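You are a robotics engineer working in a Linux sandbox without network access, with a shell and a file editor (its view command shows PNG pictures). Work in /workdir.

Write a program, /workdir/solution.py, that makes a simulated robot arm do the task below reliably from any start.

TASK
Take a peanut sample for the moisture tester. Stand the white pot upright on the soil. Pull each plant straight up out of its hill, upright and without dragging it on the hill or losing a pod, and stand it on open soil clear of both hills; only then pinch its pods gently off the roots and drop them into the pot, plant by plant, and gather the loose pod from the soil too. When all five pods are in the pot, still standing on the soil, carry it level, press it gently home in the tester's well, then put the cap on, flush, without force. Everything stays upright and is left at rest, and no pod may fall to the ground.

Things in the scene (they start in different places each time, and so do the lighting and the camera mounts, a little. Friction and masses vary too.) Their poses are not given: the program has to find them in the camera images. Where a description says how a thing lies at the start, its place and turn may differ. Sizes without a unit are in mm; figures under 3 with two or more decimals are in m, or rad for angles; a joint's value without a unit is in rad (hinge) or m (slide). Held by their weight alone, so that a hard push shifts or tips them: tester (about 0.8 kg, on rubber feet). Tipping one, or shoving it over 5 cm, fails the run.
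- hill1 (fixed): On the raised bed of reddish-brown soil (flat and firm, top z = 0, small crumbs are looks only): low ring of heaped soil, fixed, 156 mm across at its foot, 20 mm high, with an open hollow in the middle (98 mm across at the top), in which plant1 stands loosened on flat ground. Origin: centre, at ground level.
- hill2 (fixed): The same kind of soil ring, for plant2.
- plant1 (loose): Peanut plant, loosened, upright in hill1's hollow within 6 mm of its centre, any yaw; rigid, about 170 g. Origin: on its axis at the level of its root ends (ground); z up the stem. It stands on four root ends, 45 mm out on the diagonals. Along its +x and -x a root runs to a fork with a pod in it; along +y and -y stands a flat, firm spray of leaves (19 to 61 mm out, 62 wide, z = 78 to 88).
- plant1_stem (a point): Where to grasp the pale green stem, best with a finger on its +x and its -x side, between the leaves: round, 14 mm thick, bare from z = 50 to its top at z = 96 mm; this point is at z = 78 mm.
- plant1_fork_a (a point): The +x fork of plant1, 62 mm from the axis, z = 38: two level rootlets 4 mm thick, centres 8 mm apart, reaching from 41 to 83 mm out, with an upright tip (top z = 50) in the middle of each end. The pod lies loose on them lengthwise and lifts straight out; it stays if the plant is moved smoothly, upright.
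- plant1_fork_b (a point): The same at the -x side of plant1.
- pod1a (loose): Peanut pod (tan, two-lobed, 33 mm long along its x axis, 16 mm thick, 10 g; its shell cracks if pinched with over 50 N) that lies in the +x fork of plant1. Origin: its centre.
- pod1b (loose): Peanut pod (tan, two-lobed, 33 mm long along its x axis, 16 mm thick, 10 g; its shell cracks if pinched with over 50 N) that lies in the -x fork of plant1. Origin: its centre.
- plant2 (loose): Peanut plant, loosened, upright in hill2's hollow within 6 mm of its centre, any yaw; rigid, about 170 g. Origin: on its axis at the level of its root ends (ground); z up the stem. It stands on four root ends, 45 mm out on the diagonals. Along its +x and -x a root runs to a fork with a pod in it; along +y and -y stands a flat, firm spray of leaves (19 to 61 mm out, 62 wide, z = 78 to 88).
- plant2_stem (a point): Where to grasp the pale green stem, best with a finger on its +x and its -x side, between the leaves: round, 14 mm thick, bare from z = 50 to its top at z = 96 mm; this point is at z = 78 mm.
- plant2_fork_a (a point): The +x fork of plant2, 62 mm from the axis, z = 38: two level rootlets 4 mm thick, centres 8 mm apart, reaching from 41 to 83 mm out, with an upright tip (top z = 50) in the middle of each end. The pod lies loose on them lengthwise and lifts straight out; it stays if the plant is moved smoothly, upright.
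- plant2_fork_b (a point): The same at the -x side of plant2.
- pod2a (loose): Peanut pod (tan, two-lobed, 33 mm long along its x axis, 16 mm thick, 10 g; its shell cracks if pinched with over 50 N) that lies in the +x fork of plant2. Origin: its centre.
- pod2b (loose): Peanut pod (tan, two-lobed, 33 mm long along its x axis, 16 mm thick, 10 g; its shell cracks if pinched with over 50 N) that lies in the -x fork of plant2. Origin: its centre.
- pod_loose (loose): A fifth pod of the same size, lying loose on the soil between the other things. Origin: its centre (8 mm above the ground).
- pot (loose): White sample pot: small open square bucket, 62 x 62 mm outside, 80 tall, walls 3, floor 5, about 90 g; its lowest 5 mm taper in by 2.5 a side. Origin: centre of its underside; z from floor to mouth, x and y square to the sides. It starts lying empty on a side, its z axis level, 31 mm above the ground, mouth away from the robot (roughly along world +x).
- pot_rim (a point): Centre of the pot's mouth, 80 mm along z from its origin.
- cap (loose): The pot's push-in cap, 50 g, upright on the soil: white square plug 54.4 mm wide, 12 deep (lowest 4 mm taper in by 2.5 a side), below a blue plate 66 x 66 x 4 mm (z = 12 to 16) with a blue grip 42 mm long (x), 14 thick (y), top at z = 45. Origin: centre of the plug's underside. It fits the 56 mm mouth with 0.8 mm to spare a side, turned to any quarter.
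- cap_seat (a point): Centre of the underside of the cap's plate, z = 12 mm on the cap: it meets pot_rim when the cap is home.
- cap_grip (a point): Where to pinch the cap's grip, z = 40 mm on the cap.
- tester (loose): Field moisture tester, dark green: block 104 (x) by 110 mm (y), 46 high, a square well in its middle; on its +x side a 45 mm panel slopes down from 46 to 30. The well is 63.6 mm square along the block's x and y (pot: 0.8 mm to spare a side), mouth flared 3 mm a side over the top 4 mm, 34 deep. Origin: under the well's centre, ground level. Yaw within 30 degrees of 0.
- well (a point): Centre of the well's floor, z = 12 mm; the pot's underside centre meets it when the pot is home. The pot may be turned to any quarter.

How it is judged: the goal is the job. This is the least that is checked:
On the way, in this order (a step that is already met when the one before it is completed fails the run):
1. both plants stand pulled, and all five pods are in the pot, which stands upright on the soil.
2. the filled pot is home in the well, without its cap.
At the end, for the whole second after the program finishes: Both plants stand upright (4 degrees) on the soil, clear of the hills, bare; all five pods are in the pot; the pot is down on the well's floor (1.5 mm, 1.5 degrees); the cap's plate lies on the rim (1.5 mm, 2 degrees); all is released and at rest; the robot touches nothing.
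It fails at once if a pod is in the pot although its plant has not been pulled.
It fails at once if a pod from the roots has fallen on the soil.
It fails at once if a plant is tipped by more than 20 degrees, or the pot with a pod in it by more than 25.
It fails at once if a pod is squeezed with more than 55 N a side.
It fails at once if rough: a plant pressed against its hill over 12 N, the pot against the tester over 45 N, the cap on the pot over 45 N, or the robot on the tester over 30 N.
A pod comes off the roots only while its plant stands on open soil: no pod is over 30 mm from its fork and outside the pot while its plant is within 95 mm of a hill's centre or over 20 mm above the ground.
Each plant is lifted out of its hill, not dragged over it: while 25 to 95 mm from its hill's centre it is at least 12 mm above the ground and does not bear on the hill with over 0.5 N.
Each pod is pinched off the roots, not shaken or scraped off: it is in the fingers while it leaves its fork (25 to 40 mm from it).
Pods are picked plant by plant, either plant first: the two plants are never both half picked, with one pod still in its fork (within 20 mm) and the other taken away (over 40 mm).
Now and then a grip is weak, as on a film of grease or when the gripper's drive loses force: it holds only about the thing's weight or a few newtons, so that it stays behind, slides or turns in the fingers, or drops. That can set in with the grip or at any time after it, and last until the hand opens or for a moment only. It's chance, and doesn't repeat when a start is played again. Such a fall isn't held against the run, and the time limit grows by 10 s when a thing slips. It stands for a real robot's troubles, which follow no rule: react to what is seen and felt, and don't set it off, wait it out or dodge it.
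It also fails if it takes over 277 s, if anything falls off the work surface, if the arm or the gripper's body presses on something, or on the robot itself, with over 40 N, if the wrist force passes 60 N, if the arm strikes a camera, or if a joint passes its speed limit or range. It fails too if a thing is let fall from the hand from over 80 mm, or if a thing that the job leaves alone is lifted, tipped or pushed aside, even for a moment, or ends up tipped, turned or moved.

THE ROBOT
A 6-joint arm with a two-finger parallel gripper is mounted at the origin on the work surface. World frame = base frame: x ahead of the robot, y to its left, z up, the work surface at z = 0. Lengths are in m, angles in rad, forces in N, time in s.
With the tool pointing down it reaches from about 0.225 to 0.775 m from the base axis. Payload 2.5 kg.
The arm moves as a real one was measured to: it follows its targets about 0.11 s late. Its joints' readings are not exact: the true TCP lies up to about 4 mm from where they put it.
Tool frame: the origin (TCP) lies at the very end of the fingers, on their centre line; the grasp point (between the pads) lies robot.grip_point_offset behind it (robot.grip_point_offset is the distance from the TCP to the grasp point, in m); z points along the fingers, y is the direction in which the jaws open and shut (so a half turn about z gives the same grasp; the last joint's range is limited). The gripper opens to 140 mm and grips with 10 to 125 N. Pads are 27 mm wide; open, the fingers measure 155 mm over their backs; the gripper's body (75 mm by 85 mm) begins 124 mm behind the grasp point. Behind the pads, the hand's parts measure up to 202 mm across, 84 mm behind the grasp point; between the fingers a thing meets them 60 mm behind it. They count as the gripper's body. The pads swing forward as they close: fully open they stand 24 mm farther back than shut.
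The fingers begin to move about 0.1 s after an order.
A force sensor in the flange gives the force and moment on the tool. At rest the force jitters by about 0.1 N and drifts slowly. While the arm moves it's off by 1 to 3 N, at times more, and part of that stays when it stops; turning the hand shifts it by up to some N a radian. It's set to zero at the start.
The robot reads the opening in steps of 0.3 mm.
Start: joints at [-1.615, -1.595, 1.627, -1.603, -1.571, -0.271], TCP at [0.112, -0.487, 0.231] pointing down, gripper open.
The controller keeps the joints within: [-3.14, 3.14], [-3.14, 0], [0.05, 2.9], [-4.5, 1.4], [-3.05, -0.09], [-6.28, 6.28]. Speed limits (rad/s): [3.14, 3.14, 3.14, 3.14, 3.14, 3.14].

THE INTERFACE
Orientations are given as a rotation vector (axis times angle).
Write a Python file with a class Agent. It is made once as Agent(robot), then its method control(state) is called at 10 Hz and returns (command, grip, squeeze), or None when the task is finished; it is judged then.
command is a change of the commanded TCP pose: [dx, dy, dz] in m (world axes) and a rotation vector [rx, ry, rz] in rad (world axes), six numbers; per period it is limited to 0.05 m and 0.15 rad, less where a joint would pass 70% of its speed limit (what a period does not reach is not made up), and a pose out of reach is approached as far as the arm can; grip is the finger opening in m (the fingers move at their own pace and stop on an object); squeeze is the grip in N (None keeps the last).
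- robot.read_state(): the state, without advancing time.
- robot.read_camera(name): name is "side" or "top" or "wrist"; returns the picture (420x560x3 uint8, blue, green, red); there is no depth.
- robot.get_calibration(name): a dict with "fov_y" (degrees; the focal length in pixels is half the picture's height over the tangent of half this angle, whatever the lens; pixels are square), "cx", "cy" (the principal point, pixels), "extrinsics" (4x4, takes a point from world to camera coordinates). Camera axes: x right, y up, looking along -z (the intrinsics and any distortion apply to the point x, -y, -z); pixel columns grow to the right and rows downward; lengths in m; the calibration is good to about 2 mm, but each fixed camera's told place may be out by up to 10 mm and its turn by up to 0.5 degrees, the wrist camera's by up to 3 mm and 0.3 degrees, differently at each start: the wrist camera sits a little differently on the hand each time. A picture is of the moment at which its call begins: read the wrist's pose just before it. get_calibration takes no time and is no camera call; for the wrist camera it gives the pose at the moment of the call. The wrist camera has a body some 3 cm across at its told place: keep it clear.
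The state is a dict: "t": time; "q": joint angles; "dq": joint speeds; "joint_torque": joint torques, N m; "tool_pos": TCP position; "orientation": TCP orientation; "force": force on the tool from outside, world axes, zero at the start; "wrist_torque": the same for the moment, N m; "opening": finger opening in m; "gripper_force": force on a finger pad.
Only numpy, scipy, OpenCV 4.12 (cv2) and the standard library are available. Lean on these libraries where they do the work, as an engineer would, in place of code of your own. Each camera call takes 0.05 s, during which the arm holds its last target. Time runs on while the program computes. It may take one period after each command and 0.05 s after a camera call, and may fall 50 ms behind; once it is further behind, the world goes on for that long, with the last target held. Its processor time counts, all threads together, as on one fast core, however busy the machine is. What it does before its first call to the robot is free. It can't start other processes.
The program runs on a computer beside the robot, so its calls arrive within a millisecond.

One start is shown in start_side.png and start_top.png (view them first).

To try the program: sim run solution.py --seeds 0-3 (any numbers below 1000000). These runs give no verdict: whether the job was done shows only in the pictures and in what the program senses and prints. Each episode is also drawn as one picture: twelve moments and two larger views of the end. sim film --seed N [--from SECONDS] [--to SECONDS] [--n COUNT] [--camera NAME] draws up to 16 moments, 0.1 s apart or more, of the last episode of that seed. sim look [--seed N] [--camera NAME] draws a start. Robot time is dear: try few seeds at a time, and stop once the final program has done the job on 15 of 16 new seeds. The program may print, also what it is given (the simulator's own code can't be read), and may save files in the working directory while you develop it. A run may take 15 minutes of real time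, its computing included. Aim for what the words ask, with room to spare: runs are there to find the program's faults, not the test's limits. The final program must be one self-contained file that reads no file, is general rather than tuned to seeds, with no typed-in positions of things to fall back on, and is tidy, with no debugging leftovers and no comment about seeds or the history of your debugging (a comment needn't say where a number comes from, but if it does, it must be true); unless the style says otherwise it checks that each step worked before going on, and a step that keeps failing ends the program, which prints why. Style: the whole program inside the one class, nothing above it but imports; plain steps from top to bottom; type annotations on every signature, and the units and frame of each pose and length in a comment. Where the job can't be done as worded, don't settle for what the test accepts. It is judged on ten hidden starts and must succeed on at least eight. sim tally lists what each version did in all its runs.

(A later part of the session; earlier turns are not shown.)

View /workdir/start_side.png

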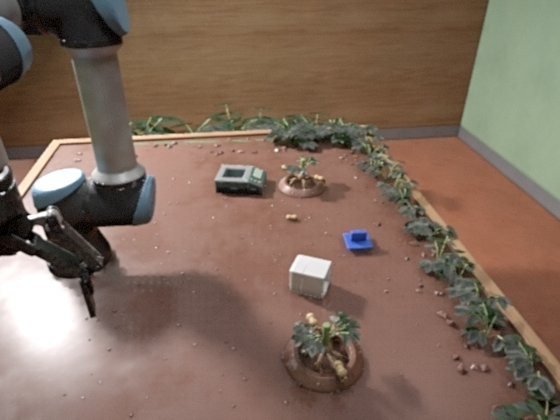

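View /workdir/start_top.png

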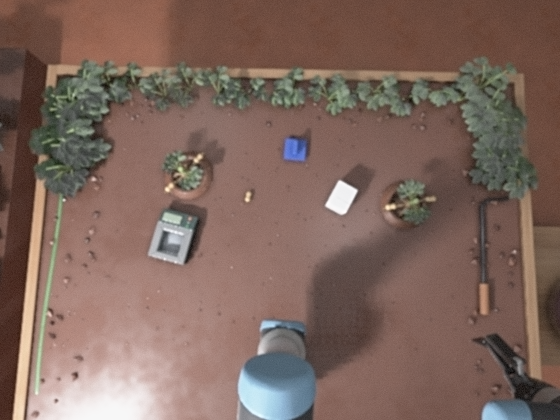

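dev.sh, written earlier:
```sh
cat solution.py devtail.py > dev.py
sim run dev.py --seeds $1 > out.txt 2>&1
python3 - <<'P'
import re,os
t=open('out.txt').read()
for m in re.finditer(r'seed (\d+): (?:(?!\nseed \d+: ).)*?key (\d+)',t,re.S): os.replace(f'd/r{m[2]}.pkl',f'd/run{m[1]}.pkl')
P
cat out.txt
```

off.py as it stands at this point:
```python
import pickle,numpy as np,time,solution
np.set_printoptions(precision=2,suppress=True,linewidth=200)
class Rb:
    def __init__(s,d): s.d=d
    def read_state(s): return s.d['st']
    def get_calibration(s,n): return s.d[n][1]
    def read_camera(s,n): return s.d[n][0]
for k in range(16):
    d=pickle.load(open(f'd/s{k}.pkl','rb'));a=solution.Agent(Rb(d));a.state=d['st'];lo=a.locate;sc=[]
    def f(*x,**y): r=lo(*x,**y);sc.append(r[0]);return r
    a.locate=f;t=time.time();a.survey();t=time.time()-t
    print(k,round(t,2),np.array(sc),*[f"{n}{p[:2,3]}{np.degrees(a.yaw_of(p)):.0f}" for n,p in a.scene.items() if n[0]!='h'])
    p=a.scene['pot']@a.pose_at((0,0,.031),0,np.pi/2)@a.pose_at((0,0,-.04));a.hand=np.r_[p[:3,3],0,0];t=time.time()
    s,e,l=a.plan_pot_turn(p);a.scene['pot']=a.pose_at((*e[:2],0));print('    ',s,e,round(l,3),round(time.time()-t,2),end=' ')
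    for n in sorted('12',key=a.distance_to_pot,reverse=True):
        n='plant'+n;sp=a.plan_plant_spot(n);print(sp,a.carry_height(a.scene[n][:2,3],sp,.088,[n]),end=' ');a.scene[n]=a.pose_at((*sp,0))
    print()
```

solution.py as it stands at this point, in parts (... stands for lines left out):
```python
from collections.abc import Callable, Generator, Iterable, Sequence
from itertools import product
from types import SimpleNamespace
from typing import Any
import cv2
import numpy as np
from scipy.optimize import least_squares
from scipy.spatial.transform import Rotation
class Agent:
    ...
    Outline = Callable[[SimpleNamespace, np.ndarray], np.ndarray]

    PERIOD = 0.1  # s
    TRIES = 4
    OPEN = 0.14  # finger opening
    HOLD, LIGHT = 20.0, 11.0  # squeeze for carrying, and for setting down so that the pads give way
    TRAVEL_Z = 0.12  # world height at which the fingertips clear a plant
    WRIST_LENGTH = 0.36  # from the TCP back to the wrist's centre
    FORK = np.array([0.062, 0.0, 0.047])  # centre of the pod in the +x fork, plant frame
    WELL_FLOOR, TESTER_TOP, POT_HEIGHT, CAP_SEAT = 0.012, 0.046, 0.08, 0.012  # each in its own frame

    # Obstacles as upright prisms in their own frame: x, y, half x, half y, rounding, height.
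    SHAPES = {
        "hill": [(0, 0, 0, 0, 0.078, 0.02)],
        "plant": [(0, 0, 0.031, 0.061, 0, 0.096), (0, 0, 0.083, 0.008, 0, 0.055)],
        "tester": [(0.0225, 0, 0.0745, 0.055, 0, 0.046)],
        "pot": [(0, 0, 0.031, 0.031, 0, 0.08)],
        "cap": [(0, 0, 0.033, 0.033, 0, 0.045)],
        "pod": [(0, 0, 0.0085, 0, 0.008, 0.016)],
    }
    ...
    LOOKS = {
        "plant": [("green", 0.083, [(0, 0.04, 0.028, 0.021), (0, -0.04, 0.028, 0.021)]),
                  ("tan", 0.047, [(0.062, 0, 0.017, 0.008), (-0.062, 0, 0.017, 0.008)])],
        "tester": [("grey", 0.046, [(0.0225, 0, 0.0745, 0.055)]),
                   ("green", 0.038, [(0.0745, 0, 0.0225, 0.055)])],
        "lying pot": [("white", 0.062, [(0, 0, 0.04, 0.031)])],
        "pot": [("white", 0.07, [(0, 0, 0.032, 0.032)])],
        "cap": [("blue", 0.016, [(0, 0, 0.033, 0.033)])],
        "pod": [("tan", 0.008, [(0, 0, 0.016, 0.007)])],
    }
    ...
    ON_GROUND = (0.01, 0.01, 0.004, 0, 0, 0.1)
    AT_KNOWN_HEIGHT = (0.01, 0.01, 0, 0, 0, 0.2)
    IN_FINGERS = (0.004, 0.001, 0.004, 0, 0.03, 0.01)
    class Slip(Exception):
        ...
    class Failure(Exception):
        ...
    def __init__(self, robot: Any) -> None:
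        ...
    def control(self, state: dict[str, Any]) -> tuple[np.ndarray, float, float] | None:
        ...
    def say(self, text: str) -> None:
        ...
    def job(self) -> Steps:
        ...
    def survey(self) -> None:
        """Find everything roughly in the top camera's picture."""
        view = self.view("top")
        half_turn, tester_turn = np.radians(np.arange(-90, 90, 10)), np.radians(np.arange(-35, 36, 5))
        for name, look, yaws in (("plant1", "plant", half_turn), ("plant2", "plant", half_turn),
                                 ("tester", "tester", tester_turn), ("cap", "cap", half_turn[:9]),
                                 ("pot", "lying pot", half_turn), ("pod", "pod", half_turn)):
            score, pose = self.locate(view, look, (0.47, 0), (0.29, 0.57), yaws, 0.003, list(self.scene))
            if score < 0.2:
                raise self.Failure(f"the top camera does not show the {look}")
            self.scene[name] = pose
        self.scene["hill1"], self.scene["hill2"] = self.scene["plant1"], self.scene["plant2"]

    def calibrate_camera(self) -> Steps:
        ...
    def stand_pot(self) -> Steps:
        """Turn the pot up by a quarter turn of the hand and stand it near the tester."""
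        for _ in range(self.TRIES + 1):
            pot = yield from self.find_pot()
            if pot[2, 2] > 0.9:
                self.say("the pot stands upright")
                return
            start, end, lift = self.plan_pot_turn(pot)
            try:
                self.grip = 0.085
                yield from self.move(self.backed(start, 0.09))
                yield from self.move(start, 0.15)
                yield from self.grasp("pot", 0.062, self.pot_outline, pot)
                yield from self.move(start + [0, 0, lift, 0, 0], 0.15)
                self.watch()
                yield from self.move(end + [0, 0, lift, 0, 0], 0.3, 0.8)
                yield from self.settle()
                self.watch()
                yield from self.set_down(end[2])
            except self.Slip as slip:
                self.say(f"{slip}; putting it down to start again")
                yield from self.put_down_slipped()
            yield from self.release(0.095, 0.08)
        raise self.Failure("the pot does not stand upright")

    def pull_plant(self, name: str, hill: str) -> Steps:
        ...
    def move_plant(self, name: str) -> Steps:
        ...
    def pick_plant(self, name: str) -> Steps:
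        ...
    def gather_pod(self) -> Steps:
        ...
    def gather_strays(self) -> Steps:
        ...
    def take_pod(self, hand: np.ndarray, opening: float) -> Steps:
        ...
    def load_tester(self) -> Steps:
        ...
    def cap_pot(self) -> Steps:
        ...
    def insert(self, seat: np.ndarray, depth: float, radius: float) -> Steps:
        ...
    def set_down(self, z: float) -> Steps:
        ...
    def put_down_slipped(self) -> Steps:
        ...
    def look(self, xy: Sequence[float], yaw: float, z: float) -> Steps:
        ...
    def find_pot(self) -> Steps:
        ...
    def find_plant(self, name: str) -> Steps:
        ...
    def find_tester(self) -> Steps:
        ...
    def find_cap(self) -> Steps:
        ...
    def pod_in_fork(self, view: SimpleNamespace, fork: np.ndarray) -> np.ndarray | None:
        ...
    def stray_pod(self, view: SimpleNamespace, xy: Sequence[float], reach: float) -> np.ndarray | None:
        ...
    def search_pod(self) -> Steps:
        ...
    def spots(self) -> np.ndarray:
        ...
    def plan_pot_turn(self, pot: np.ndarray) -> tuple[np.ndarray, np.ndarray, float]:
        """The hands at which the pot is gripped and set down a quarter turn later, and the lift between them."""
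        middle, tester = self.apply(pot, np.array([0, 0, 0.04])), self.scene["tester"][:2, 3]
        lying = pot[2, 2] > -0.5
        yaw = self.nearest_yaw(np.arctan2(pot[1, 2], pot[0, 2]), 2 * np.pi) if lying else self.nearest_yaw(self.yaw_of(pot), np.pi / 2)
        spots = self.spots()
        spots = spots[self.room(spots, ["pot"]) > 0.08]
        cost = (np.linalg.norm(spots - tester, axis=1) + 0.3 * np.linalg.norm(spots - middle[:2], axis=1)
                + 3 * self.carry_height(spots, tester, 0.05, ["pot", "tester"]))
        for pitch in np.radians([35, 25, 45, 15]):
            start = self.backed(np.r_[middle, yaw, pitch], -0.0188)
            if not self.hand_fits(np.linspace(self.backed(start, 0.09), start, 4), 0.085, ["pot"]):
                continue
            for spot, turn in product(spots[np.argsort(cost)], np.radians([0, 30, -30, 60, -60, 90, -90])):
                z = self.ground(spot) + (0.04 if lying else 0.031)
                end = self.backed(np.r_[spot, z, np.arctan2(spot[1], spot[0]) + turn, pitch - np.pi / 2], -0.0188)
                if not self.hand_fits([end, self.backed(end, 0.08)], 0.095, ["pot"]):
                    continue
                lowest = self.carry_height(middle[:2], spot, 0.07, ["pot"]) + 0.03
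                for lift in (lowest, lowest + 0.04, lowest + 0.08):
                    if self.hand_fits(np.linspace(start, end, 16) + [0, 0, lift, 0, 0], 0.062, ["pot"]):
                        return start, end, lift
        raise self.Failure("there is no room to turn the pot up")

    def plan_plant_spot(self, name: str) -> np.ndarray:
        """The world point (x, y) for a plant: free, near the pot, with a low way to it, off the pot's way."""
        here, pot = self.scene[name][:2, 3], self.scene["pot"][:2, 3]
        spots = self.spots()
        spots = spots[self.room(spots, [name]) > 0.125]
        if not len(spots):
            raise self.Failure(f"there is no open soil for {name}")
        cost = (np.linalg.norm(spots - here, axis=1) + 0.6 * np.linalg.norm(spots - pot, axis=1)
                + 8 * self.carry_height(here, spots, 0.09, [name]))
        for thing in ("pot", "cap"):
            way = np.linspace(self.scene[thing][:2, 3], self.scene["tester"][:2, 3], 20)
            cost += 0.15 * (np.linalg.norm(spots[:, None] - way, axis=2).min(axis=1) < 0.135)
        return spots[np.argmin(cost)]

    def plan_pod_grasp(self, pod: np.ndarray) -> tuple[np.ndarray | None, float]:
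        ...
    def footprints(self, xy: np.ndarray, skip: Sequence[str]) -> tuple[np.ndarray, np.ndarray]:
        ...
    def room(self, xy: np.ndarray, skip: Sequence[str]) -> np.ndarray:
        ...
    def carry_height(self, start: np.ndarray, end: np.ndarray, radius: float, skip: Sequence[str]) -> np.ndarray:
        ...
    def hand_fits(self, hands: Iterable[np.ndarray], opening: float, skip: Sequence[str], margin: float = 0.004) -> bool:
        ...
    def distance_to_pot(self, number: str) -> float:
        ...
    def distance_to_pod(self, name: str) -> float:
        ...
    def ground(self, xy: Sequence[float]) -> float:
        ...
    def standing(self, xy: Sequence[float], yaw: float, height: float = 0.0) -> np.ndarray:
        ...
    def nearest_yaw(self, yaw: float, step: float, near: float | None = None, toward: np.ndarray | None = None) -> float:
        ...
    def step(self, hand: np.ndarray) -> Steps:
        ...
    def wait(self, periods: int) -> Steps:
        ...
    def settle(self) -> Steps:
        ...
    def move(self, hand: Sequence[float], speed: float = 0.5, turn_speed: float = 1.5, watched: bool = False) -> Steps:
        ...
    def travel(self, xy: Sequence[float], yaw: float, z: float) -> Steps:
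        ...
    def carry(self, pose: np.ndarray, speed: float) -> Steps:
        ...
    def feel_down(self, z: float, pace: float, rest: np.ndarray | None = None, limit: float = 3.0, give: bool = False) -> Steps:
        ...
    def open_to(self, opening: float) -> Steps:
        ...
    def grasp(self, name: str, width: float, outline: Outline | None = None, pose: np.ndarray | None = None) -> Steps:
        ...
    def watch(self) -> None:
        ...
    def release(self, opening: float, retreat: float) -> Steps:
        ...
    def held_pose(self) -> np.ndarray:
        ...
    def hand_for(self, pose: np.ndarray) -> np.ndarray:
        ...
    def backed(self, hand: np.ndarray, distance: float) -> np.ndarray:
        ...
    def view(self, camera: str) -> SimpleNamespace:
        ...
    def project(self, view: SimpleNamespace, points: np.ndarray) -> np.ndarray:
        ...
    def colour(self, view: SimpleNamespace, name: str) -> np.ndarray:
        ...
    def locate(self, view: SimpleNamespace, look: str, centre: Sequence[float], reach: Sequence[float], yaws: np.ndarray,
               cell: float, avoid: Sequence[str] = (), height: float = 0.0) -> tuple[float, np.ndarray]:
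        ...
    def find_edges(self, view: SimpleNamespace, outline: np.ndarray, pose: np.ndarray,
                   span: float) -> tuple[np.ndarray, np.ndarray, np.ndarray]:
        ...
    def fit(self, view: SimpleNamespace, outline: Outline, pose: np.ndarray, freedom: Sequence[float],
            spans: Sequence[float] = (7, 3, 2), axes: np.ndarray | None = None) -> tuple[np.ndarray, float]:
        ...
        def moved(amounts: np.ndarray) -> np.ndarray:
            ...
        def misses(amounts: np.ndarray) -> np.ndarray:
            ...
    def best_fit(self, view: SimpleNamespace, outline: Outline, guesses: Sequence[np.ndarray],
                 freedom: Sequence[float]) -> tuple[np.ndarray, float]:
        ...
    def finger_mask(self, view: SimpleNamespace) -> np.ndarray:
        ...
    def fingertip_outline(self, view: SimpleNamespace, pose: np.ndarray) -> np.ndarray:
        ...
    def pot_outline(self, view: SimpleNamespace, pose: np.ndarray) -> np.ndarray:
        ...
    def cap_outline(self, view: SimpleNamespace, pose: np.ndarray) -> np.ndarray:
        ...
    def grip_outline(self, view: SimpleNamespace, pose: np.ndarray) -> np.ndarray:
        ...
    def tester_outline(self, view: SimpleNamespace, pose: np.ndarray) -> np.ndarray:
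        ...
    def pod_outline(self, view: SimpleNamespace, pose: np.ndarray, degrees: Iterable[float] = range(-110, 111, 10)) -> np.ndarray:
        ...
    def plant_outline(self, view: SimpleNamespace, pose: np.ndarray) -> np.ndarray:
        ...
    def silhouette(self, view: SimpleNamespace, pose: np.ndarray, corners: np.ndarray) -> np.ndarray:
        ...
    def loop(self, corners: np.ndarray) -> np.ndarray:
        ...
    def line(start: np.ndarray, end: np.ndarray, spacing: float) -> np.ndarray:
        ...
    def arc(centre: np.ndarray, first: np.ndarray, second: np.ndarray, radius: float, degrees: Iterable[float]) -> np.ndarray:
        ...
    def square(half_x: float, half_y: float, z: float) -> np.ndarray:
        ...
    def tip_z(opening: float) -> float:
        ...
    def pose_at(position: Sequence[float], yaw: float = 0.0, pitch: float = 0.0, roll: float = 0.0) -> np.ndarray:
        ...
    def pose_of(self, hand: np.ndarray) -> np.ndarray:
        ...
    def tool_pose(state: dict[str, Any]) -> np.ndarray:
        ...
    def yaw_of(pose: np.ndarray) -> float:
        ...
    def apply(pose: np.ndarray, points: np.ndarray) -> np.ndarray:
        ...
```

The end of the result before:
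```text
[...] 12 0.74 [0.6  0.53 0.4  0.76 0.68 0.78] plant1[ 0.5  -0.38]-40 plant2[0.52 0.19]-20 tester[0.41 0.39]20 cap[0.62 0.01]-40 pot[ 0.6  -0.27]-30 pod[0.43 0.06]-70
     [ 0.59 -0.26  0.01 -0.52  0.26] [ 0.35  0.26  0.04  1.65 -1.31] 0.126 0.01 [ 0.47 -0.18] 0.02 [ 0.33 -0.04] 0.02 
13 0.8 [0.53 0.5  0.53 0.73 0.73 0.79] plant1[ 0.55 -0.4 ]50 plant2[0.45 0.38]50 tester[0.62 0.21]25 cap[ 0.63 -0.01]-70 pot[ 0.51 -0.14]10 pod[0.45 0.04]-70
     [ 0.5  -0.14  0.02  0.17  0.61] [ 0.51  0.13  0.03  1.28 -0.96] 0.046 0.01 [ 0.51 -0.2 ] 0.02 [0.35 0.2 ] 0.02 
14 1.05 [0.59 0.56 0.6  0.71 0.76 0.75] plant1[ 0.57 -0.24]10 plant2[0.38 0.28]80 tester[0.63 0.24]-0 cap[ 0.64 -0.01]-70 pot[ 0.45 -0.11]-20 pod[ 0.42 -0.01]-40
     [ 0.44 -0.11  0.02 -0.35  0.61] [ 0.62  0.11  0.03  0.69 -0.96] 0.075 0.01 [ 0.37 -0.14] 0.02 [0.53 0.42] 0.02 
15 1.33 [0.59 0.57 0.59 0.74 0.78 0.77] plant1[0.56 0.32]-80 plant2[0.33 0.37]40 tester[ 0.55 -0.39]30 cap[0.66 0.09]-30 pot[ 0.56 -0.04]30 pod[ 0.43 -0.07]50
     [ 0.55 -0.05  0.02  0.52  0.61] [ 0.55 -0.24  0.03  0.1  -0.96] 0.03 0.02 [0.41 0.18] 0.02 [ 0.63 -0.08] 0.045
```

```bash
cd /workdir; python3 - <<'E'
s=open('solution.py').read()
def rep(a,b):
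    global s
    assert s.count(a)==1,(a,s.count(a)); s=s.replace(a,b)
rep('WRIST_LENGTH = 0.36','WRIST_LENGTH = 0.345')
rep('("pot", "lying pot", half_turn)','("pot", "lying pot", half_turn[4:15])')
rep('yield from self.move(self.backed(start, 0.09))','yield from self.move([*start[:2], self.TRAVEL_Z, *start[3:]])')
a=s.index('        cost = (np.linalg.norm(spots - tester');b=s.index('    def plan_plant_spot')
s=s[:a]+'''        costs = (np.linalg.norm(spots - tester, axis=1) + 0.4 * np.linalg.norm(spots - middle[:2], axis=1)
                 + 3 * self.carry_height(spots, tester, 0.05, ["pot", "tester"]))
        for name in ("plant1", "plant2"):  # leave the plants a way out of their hills
            costs += 3 * np.maximum(0.25 - np.linalg.norm(spots - self.scene[name][:2, 3], axis=1), 0)
        best, plan = np.inf, None
        for pitch, penalty in zip(np.radians([35, 45, 25, 15]), (0, 0.05, 0.1, 0.3)):
            start = self.backed(np.r_[middle, yaw, pitch], -self.robot.grip_point_offset)
            if not self.hand_fits([start, start + [0, 0, 0.04, 0, 0]], 0.085, ["pot"]):
                continue
            for index, turn in product(np.argsort(costs), np.radians([0, 30, -30, 60, -60, 85, -85])):
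                spot, cost = spots[index], costs[index] + penalty
                if cost + 0.12 >= best:
                    break
                z = self.ground(spot) + (0.04 if lying else 0.031)
                end = np.r_[spot, z, np.arctan2(spot[1], spot[0]) + turn, pitch - np.pi / 2]
                end = self.backed(end, -self.robot.grip_point_offset)
                if not self.hand_fits([end, self.backed(end, 0.08)], 0.095, ["pot"]):
                    continue
                lowest = self.carry_height(middle[:2], spot, 0.07, ["pot"]) + 0.03
                cost += 0.05 * abs(end[3] - start[3])
                for lift in (lowest, lowest + 0.04, lowest + 0.08):
                    way = np.linspace(start, end, 16) + [0, 0, lift, 0, 0]
                    if cost + 4 * lift < best and self.hand_fits(way, 0.062, ["pot"]):
                        best, plan = cost + 4 * lift, (start, end, lift)
        if plan is None:
            raise self.Failure("there is no room to turn the pot up")
        return plan

'''+s[b:]
rep('''spots = spots[self.room(spots, [name]) > 0.125]
''','''spots = spots[(self.room(spots, [name]) > 0.11) & (self.room(spots, [name, "hill1", "hill2"]) > 0.12)]
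''')
open('solution.py','w').write(s)
o=open('off.py').read().replace("def __init__(s,d)","grip_point_offset=.0188\n    def __init__(s,d)").replace("a.scene['pot']=a.pose_at((*e[:2],0))","a.scene['pot']=a.pose_at((*a.backed(e,.0188)[:2],0));del a.scene['pod']")
open('off.py','w').write(o)
E
python3 off.py | grep -v plant; time sh dev.sh 0-1
```

```text
     [ 0.47 -0.15  0.02  0.    0.61] [ 0.36  0.21  0.03 -0.92 -0.96] 0.046 0.89 [ 0.49 -0.18] 0.02 [0.43 0.06] 0.02 
     [ 0.44 -0.13  0.02  0.    0.61] [ 0.52  0.14  0.03 -0.26 -0.96] 0.046 0.22 [ 0.53 -0.18] 0.02 [0.35 0.2 ] 0.02 
     [ 0.47 -0.12  0.02  0.35  0.61] [ 0.54  0.11  0.03  0.71 -0.96] 0.046 0.1 [ 0.53 -0.2 ] 0.02 [0.37 0.16] 0.02 
     [ 0.46 -0.14  0.02  0.17  0.61] [ 0.56  0.09  0.03  0.67 -0.96] 0.046 0.1 [ 0.55 -0.22] 0.02 [0.39 0.14] 0.02 
     [ 0.48 -0.06  0.02 -0.17  0.61] [ 0.55 -0.26  0.03  0.07 -0.96] 0.03 0.06 [0.35 0.26] 0.02 [0.47 0.08] 0.02 
     [ 0.43 -0.19  0.02 -0.7   0.61] [ 0.42  0.17  0.03 -0.63 -0.96] 0.03 0.05 [ 0.55 -0.14] 0.02 [0.33 0.34] 0.02 
     [ 0.44 -0.26  0.02 -0.7   0.61] [ 0.68 -0.03  0.03 -0.55 -0.96] 0.03 0.11 [ 0.55 -0.32] 0.02 [0.37 0.08] 0.02 
     [ 0.46 -0.18  0.02  0.    0.61] [ 0.36  0.23  0.03 -0.88 -0.96] 0.046 0.96 [ 0.45 -0.18] 0.02 [0.43 0.08] 0.02 
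     [ 0.51 -0.14  0.02  0.7   0.61] [ 0.31  0.2   0.03  1.57 -0.96] 0.03 0.48 [ 0.51 -0.16] 0.02 [0.43 0.04] 0.02 
     [ 0.52 -0.04  0.02  0.7   0.61] [ 0.58 -0.21  0.03  0.68 -0.96] 0.03 0.03 [0.45 0.2 ] 0.02 [0.55 0.02] 0.02 
     [ 0.55 -0.09  0.02 -0.17  0.61] [ 0.55 -0.22  0.03  0.13 -0.96] 0.03 0.08 [0.43 0.12] 0.02 [ 0.51 -0.06] 0.055 
     [ 0.45 -0.19  0.02 -0.17  0.61] [ 0.34  0.21  0.03 -0.9  -0.96] 0.046 0.54 [ 0.43 -0.22] 0.02 [0.41 0.06] 0.02 
     [ 0.59 -0.26  0.01 -0.52  0.44] [ 0.3   0.29  0.03 -0.68 -1.13] 0.046 0.18 [ 0.45 -0.2 ] 0.02 [0.33 0.14] 0.02 
     [ 0.5  -0.14  0.02  0.17  0.61] [ 0.52 -0.03  0.03  0.97 -0.96] 0.03 0.18 [0.43 0.18] 0.02 [ 0.53 -0.2 ] 0.02 
     [ 0.44 -0.11  0.02 -0.35  0.61] [ 0.58  0.09  0.03 -0.35 -0.96] 0.046 0.09 [ 0.49 -0.06] 0.02 [0.35 0.08] 0.02 
     [ 0.55 -0.05  0.02  0.52  0.61] [ 0.54 -0.23  0.03  0.62 -0.96] 0.03 0.03 [0.41 0.2 ] 0.02 [ 0.65 -0.08] 0.045 
seed 0: stopped at 9.12 s: the force at the wrist passed 60 N (9.12 s, 1.73 s of it while the program computed)
  peaks (forces smoothed over 0.04 s; joint_speed as a share of its limit): {'wrist_N': 67.34, 'joint_speed': 0.47}
seed 1: stopped at 8.33 s: the force at the wrist passed 60 N (8.33 s, 0.96 s of it while the program computed)
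  peaks (forces smoothed over 0.04 s; joint_speed as a share of its limit): {'wrist_N': 71.0, 'joint_speed': 0.47}
seed 0 drawn, picture: /workdir/pics/film_46_0.png
seed 1 drawn, picture: /workdir/pics/film_46_1.png
2 run

real	0m48.591s
user	0m0.100s
sys	0m0.074s
```

View /workdir/pics/film_46_1.png

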